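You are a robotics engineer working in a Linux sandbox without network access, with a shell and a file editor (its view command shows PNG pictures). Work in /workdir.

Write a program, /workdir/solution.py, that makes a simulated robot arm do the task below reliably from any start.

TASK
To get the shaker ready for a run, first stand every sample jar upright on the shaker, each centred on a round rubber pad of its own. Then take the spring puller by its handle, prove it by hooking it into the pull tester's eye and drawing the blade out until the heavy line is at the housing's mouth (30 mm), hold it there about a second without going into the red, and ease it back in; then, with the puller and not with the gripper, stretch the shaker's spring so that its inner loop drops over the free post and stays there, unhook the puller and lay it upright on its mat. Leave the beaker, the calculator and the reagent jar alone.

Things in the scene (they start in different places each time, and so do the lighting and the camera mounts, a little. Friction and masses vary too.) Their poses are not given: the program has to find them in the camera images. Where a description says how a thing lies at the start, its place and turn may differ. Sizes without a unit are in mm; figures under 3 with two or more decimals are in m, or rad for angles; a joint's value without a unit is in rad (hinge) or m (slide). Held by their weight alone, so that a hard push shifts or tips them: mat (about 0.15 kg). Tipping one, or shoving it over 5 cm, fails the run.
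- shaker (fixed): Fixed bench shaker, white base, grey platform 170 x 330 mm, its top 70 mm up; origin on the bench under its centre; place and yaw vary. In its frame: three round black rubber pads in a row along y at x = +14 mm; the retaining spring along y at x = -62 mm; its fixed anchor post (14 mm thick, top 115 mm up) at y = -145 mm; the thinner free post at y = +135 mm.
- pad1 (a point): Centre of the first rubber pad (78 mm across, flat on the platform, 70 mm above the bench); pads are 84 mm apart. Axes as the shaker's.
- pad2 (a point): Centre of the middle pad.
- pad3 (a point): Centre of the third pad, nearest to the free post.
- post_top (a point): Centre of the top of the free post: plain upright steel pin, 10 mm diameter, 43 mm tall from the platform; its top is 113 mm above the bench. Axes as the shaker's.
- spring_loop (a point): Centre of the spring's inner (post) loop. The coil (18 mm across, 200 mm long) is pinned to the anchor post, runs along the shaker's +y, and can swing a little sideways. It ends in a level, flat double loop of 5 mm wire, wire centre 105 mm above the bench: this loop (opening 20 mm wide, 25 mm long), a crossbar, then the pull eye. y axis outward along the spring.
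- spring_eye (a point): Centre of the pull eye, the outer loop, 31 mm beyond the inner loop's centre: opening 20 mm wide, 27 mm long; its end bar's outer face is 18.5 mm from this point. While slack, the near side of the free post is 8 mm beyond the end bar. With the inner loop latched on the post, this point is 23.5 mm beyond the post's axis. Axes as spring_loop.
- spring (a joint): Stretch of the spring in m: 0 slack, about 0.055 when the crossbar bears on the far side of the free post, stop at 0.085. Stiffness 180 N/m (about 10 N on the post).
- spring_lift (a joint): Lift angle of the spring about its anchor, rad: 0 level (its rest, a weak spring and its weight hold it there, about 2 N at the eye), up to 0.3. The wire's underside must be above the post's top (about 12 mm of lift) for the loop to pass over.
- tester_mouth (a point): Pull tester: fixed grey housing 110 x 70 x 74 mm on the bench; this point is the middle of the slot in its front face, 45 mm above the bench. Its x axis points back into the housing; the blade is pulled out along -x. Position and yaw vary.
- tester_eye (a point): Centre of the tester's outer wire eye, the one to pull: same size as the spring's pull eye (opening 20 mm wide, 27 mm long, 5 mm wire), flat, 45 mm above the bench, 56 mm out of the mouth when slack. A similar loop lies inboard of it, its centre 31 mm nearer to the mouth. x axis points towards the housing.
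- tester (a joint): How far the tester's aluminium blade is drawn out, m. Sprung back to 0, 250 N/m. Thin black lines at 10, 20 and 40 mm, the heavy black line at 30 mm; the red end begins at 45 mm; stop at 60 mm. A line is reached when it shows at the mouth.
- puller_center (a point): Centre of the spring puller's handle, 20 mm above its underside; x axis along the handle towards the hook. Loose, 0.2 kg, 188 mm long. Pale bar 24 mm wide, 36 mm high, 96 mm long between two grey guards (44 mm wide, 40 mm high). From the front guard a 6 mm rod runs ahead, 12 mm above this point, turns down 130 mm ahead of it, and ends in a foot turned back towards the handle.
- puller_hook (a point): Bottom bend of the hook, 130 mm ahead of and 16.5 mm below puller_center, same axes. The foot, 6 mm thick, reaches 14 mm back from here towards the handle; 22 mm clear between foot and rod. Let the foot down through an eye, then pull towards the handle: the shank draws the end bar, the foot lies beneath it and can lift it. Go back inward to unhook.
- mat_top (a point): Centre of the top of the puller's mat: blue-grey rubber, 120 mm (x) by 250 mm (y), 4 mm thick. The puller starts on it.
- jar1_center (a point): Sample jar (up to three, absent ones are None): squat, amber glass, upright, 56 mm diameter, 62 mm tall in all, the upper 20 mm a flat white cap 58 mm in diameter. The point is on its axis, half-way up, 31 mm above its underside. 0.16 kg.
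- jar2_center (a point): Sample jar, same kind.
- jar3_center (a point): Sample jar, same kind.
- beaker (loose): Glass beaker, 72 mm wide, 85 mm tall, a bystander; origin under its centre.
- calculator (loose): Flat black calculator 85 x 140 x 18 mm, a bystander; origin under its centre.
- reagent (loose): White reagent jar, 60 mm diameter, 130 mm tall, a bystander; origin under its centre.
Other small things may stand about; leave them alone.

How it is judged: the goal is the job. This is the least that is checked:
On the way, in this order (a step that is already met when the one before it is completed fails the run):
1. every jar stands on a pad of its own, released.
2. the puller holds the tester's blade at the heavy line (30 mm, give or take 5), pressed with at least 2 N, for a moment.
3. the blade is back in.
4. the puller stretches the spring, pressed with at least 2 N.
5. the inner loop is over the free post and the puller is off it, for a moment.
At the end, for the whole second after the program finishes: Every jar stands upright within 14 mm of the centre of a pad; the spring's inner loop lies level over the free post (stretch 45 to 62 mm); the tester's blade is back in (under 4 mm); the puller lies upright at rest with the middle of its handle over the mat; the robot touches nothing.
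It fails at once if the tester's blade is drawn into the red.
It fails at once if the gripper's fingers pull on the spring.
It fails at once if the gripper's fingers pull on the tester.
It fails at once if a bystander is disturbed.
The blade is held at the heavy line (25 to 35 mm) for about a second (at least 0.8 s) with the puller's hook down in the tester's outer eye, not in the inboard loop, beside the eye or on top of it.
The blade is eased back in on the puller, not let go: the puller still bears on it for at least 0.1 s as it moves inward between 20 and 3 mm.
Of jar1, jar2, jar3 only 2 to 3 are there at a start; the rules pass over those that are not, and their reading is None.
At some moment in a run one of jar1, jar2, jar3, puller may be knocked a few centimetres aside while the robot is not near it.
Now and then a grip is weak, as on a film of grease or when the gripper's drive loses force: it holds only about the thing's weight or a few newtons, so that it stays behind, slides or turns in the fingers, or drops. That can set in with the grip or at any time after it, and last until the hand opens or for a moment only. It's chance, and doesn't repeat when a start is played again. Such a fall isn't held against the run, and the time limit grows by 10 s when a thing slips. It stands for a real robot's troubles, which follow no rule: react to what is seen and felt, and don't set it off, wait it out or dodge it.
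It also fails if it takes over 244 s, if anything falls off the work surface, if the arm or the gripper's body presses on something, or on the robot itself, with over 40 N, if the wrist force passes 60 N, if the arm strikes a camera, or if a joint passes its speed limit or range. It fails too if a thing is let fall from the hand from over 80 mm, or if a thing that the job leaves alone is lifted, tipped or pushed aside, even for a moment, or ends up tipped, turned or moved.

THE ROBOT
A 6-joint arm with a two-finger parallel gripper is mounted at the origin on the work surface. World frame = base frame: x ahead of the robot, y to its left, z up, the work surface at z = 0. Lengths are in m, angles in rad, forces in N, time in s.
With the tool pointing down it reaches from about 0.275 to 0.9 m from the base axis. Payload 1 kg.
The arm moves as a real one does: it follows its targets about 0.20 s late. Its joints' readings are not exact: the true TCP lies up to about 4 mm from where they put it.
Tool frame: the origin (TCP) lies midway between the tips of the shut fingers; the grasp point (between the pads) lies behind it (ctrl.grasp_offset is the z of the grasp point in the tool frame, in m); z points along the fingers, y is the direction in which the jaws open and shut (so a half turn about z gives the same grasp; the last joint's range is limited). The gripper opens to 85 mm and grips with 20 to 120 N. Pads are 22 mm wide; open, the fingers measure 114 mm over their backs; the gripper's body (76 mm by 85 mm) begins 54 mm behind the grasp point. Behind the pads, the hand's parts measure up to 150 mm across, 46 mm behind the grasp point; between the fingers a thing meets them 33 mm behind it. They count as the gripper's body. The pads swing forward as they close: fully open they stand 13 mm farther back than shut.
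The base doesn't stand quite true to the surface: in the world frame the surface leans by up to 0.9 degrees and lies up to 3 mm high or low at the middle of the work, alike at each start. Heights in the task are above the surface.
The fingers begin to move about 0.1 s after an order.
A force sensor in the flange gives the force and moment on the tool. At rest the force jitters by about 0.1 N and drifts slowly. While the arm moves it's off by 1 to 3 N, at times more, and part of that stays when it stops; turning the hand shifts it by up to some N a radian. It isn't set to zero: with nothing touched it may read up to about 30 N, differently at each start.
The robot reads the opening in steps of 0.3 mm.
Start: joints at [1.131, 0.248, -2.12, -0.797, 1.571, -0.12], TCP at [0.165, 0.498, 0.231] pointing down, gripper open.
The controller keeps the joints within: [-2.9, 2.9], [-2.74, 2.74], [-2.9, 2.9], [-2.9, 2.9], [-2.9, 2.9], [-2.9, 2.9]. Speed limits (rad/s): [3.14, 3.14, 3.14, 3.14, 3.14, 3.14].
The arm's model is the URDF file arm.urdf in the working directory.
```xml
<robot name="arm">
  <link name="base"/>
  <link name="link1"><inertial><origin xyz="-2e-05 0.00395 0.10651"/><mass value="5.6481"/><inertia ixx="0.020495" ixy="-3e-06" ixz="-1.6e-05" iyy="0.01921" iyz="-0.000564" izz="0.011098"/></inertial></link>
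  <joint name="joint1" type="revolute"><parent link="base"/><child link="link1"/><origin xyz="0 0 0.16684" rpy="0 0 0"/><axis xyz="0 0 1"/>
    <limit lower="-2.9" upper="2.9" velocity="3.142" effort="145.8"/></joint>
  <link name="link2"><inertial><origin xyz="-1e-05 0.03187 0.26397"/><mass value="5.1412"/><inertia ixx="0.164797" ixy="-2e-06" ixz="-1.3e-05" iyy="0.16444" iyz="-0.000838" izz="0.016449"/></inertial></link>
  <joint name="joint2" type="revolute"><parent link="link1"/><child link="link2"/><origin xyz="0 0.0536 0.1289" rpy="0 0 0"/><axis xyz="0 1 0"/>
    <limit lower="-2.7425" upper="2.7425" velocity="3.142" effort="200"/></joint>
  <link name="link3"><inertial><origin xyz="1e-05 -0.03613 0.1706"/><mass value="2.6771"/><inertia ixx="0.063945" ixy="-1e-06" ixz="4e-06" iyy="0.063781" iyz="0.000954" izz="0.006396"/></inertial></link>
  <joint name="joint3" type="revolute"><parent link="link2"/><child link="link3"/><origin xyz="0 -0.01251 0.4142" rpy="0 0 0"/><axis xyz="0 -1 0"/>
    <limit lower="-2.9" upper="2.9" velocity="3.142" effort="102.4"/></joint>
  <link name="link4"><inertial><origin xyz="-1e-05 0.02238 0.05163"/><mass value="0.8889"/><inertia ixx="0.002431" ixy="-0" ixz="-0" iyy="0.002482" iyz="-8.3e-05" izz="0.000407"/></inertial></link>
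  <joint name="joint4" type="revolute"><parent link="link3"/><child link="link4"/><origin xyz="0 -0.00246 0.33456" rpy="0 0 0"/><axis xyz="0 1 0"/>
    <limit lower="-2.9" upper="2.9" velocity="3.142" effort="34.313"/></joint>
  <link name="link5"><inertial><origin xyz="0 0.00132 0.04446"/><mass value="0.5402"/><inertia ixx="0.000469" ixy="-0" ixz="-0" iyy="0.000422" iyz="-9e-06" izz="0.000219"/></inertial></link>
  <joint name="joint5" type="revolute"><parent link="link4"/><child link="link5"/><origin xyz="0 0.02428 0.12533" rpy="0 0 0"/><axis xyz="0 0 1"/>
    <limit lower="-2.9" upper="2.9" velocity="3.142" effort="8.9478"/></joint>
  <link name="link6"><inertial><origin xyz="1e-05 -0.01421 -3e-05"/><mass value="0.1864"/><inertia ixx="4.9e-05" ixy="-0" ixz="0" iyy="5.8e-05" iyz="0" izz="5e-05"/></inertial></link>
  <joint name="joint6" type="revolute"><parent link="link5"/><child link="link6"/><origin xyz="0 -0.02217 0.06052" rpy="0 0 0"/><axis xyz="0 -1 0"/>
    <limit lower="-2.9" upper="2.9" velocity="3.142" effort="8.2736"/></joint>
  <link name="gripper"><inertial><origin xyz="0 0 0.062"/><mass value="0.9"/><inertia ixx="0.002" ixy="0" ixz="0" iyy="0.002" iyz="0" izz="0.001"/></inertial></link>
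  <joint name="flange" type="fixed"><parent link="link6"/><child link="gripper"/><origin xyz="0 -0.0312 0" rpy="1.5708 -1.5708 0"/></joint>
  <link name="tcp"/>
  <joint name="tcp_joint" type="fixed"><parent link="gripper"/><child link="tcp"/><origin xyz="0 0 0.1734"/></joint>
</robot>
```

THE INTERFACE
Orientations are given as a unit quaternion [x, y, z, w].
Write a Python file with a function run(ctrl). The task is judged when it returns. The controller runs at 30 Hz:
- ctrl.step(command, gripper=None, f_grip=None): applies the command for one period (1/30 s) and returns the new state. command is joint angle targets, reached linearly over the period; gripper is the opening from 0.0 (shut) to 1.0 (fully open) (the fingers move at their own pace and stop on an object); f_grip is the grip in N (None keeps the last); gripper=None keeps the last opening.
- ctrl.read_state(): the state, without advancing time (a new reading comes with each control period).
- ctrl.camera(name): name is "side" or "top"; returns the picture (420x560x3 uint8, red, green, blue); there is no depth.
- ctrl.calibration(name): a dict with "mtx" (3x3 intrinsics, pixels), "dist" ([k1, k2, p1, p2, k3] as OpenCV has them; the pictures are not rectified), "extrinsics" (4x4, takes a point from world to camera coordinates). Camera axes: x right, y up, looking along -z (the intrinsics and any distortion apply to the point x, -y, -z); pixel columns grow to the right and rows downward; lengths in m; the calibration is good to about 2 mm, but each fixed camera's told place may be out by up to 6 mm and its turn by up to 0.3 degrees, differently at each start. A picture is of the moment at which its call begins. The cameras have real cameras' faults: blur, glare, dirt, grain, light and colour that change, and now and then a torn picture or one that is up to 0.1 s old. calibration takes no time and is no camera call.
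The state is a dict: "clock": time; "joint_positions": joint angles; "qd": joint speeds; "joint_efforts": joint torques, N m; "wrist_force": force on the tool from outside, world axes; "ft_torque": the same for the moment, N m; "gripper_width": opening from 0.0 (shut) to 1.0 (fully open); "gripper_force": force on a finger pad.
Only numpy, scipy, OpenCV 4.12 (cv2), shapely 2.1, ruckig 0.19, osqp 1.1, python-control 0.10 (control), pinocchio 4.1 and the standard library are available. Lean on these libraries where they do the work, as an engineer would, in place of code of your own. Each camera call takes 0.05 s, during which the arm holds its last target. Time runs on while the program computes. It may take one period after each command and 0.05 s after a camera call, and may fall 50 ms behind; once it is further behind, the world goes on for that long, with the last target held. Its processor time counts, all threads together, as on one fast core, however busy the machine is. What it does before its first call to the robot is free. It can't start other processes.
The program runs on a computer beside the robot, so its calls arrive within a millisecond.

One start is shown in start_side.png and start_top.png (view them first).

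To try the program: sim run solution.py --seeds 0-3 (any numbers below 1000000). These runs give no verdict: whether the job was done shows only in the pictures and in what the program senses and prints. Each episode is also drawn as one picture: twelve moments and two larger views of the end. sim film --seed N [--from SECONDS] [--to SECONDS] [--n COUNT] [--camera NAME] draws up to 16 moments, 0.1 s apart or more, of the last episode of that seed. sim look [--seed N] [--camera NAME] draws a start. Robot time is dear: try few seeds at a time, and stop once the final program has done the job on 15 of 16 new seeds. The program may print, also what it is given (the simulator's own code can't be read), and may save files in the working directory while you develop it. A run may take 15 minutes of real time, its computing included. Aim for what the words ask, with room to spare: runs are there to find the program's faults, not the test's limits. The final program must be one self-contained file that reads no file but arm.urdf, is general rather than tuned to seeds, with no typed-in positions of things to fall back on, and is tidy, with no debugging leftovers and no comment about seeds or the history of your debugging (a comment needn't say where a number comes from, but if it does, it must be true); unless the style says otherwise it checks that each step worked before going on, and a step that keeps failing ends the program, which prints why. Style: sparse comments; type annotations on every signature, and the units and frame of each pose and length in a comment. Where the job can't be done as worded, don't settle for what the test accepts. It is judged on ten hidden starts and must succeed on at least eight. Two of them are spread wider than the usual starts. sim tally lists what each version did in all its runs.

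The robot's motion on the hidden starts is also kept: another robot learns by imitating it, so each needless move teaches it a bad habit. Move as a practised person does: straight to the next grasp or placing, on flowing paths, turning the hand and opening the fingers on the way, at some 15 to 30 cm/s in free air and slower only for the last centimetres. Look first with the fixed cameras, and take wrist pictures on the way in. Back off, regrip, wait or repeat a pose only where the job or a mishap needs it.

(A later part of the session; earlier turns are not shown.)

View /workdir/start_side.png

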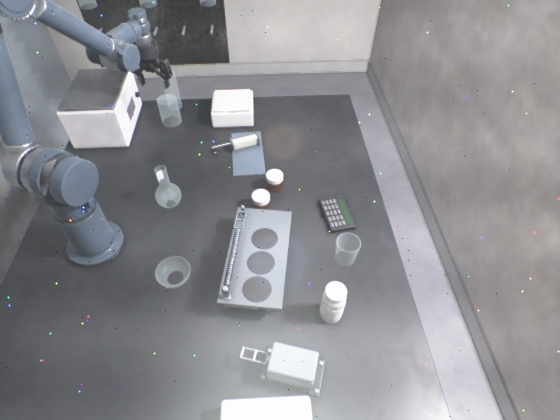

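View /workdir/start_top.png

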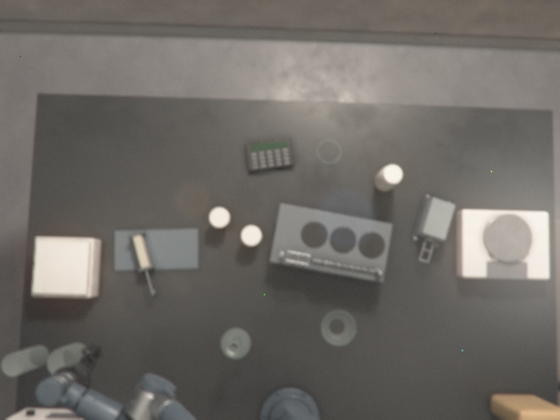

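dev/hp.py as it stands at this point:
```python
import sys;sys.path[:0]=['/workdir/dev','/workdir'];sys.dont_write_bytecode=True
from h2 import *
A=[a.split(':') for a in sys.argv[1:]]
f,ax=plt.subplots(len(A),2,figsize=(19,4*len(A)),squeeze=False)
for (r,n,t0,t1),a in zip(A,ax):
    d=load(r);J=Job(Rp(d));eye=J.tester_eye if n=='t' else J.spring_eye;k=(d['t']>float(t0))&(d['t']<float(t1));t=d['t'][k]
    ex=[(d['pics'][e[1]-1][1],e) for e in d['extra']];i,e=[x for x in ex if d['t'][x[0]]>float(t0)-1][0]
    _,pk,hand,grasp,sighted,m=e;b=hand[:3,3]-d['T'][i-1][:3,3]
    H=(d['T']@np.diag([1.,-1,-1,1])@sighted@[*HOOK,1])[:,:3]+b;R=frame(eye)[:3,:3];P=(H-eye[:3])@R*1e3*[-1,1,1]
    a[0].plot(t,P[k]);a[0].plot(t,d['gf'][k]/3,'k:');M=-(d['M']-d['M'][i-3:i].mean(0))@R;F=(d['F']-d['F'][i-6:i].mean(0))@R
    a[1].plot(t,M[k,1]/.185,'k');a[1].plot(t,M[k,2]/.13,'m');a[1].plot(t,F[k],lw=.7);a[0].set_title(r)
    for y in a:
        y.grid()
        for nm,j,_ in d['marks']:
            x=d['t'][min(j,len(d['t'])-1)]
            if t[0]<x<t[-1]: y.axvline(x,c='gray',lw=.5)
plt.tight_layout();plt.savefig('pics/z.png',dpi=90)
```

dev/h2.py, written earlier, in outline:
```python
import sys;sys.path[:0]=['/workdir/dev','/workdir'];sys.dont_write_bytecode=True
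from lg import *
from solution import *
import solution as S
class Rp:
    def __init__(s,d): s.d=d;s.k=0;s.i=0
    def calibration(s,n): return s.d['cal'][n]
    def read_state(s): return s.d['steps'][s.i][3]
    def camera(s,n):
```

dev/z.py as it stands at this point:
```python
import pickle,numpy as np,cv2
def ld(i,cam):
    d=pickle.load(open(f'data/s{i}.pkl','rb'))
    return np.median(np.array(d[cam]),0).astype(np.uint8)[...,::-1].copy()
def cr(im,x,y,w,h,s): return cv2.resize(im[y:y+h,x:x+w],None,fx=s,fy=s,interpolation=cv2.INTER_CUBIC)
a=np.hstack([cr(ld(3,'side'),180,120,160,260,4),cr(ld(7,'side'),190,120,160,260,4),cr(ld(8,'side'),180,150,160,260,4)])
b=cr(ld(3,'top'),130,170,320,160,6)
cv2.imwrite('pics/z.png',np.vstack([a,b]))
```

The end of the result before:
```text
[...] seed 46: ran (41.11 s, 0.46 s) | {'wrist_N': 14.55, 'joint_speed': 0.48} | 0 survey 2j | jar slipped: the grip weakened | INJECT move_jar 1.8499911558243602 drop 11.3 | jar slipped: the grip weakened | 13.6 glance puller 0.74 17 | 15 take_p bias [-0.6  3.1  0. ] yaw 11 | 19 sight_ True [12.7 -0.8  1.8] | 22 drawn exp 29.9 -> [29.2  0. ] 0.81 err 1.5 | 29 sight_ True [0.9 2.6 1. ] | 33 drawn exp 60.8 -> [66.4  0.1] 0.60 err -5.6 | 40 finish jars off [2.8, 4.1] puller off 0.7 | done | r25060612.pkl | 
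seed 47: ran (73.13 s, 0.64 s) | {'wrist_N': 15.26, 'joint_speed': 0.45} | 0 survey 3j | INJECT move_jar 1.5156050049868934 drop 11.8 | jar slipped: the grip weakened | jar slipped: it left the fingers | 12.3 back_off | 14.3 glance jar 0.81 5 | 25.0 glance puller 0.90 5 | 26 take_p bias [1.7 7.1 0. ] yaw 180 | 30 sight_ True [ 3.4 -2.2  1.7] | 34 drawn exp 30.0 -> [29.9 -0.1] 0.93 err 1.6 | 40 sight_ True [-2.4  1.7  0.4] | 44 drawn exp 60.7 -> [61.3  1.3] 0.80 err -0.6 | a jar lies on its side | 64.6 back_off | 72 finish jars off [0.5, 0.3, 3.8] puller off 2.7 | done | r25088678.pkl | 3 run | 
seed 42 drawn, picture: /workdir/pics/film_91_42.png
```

```bash
cd /workdir; python3 dev/hp.py 25015040:s:108.5:118 2>&1 | tail -1; sim film --seed 40 --from 110.5 --to 117.3 --n 6 --camera side;sim film --seed 42 --from 26 --to 54 --n 3 --camera top; sim film --seed 47 --from 26 --to 52 --n 3 --camera top; python3 -c "
import cv2,glob,numpy as np,os
I=[cv2.imread(max(glob.glob(f'pics/part_*_{s}.png'),key=os.path.getmtime)) for s in(40,42,47)]
cv2.imwrite('pics/z1.png',np.vstack([cv2.resize(i,(1200,i.shape[0]*1200//i.shape[1])) for i in I]))"
```

View /workdir/pics/z.png

View /workdir/pics/z1.png

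```text
picture: /workdir/pics/part_5_40.png
picture: /workdir/pics/part_6_42.png
picture: /workdir/pics/part_7_47.png
```

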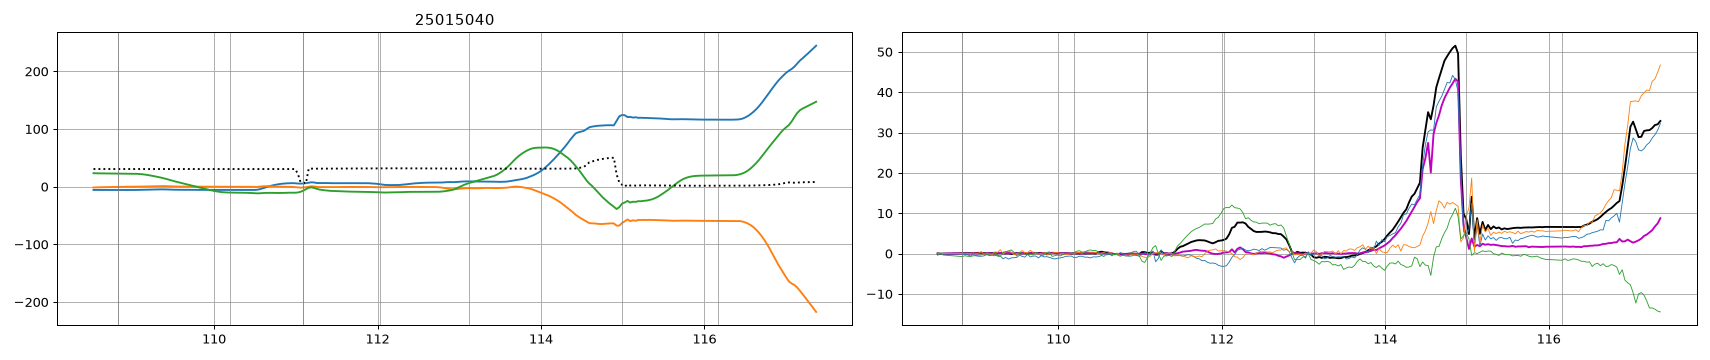

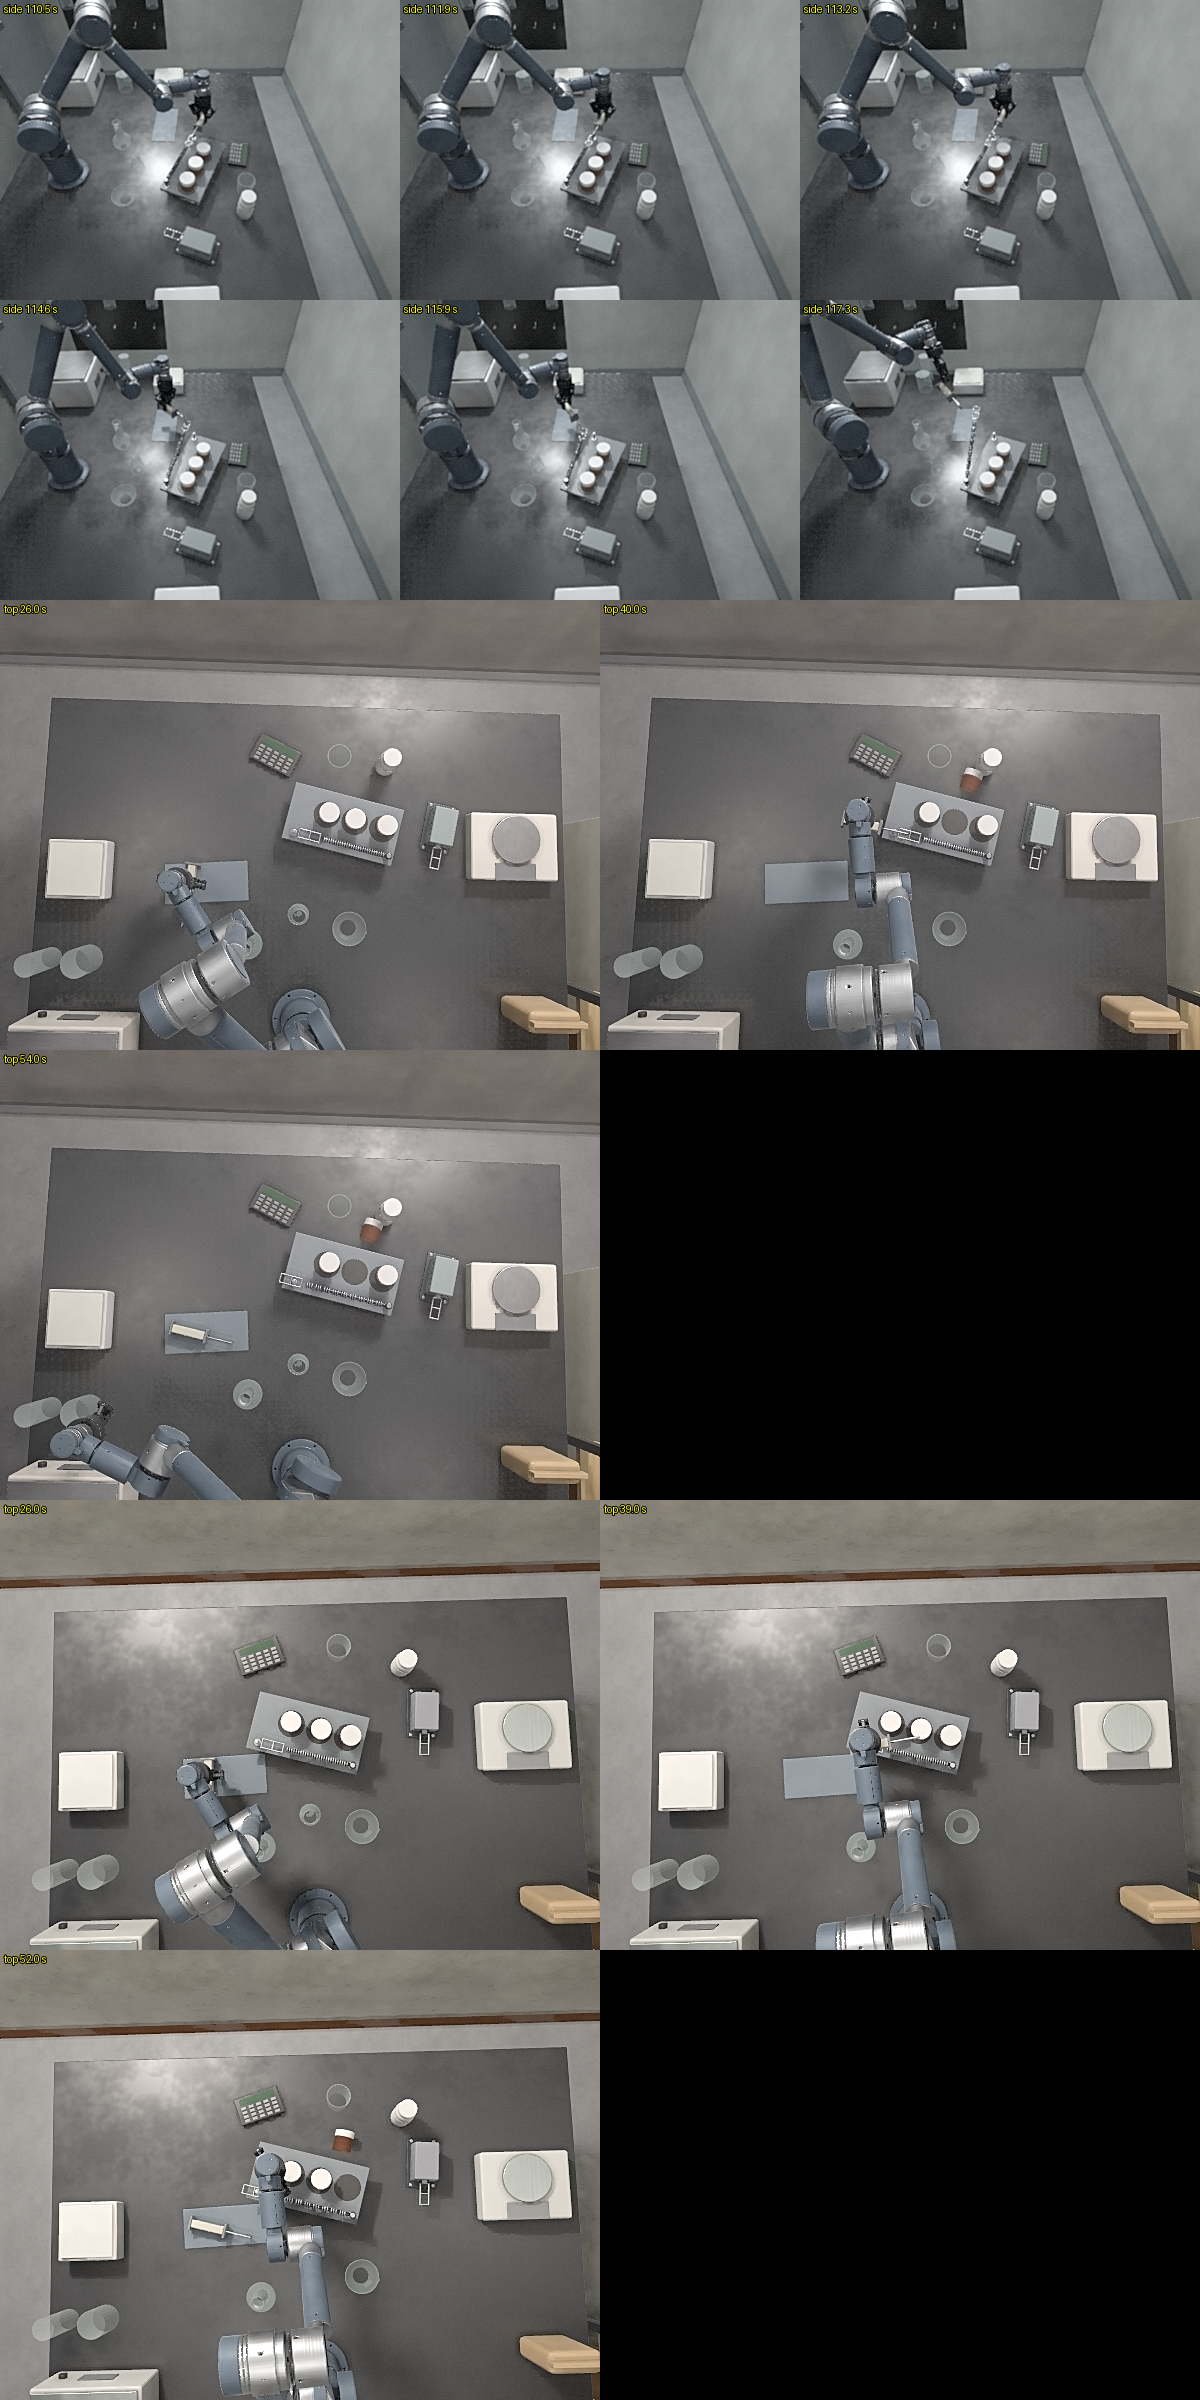

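```bash
cd /workdir; cat > dev/t7.py <<'E'
import sys;sys.path[:0]=['dev','.'];sys.dont_write_bytecode=True
from h2 import *
class C:
    def __init__(s,i): s.d=pickle.load(open(f'data/s{i}.pkl','rb'));s.k=0
    def calibration(s,n): return s.d['cal'][n]
    def camera(s,n): s.k+=1; return s.d[n][s.k%6]
    def read_state(s): return dict(joint_positions=np.array([1.131, 0.248, -2.12, -0.797, 1.571, -0.12]),wrist_force=np.zeros(3),ft_torque=np.zeros(3),gripper_width=1)
T=[]
for i in range(24):
    J=Job(C(i));e=J.eyes;im=cv2.cvtColor(e.top.grey.clip(0,255).astype(np.uint8),cv2.COLOR_GRAY2BGR);o=[]
    for r,h,col in((.036,.085,(0,255,0)),(.028,.13,(0,0,255))):
        R=disc((0,0,h),r,32,True);sh=Shape(R,R,R[:1,:3],True)
        for g in e.candidates(sh,0,10,J.shaker[:2],(.28,.36)):
            if J.platform.distance(shapely.Point(g[:2]))<.02 or min(apart(g,j.pose) for j in J.jars)<.06: continue
            x,s=fit([(k,R) for k in e.cameras],lambda v:frame(g+(*v,0,0)),(.005,.005),(3,2))
            if s.mean()>.33:
                u=e.top.project(g[:3]+(*x,h));cv2.circle(im,u.astype(int),int(r*380),col,1);cv2.putText(im,'%d'%(s.mean()*100),u.astype(int)+(10,-8 if h>.1 else 16),0,.4,col)
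    T.append(im[100:310,220:480])
cv2.imwrite('pics/z.png',np.vstack([np.hstack(T[k:k+6]) for k in range(0,24,6)]))
d=load(25095118);i=np.argmax(np.abs(np.diff(d['F'][:,2])));print(d['t'][i],d['p'][i],[(m[0],round(d['t'][m[1]-1],1)) for m in d['marks'] if abs(m[1]-i)<100])
E
python3 dev/t7.py
```

View /workdir/pics/z.png

```text
16.775 [ 0.6 -0.1  0.1] [('review', np.float64(13.7)), ('reach_for', np.float64(13.7)), ('move_jar', np.float64(15.3)), ('review', np.float64(16.8)), ('reach_for', np.float64(16.9)), ('move_jar', np.float64(19.9))]
```

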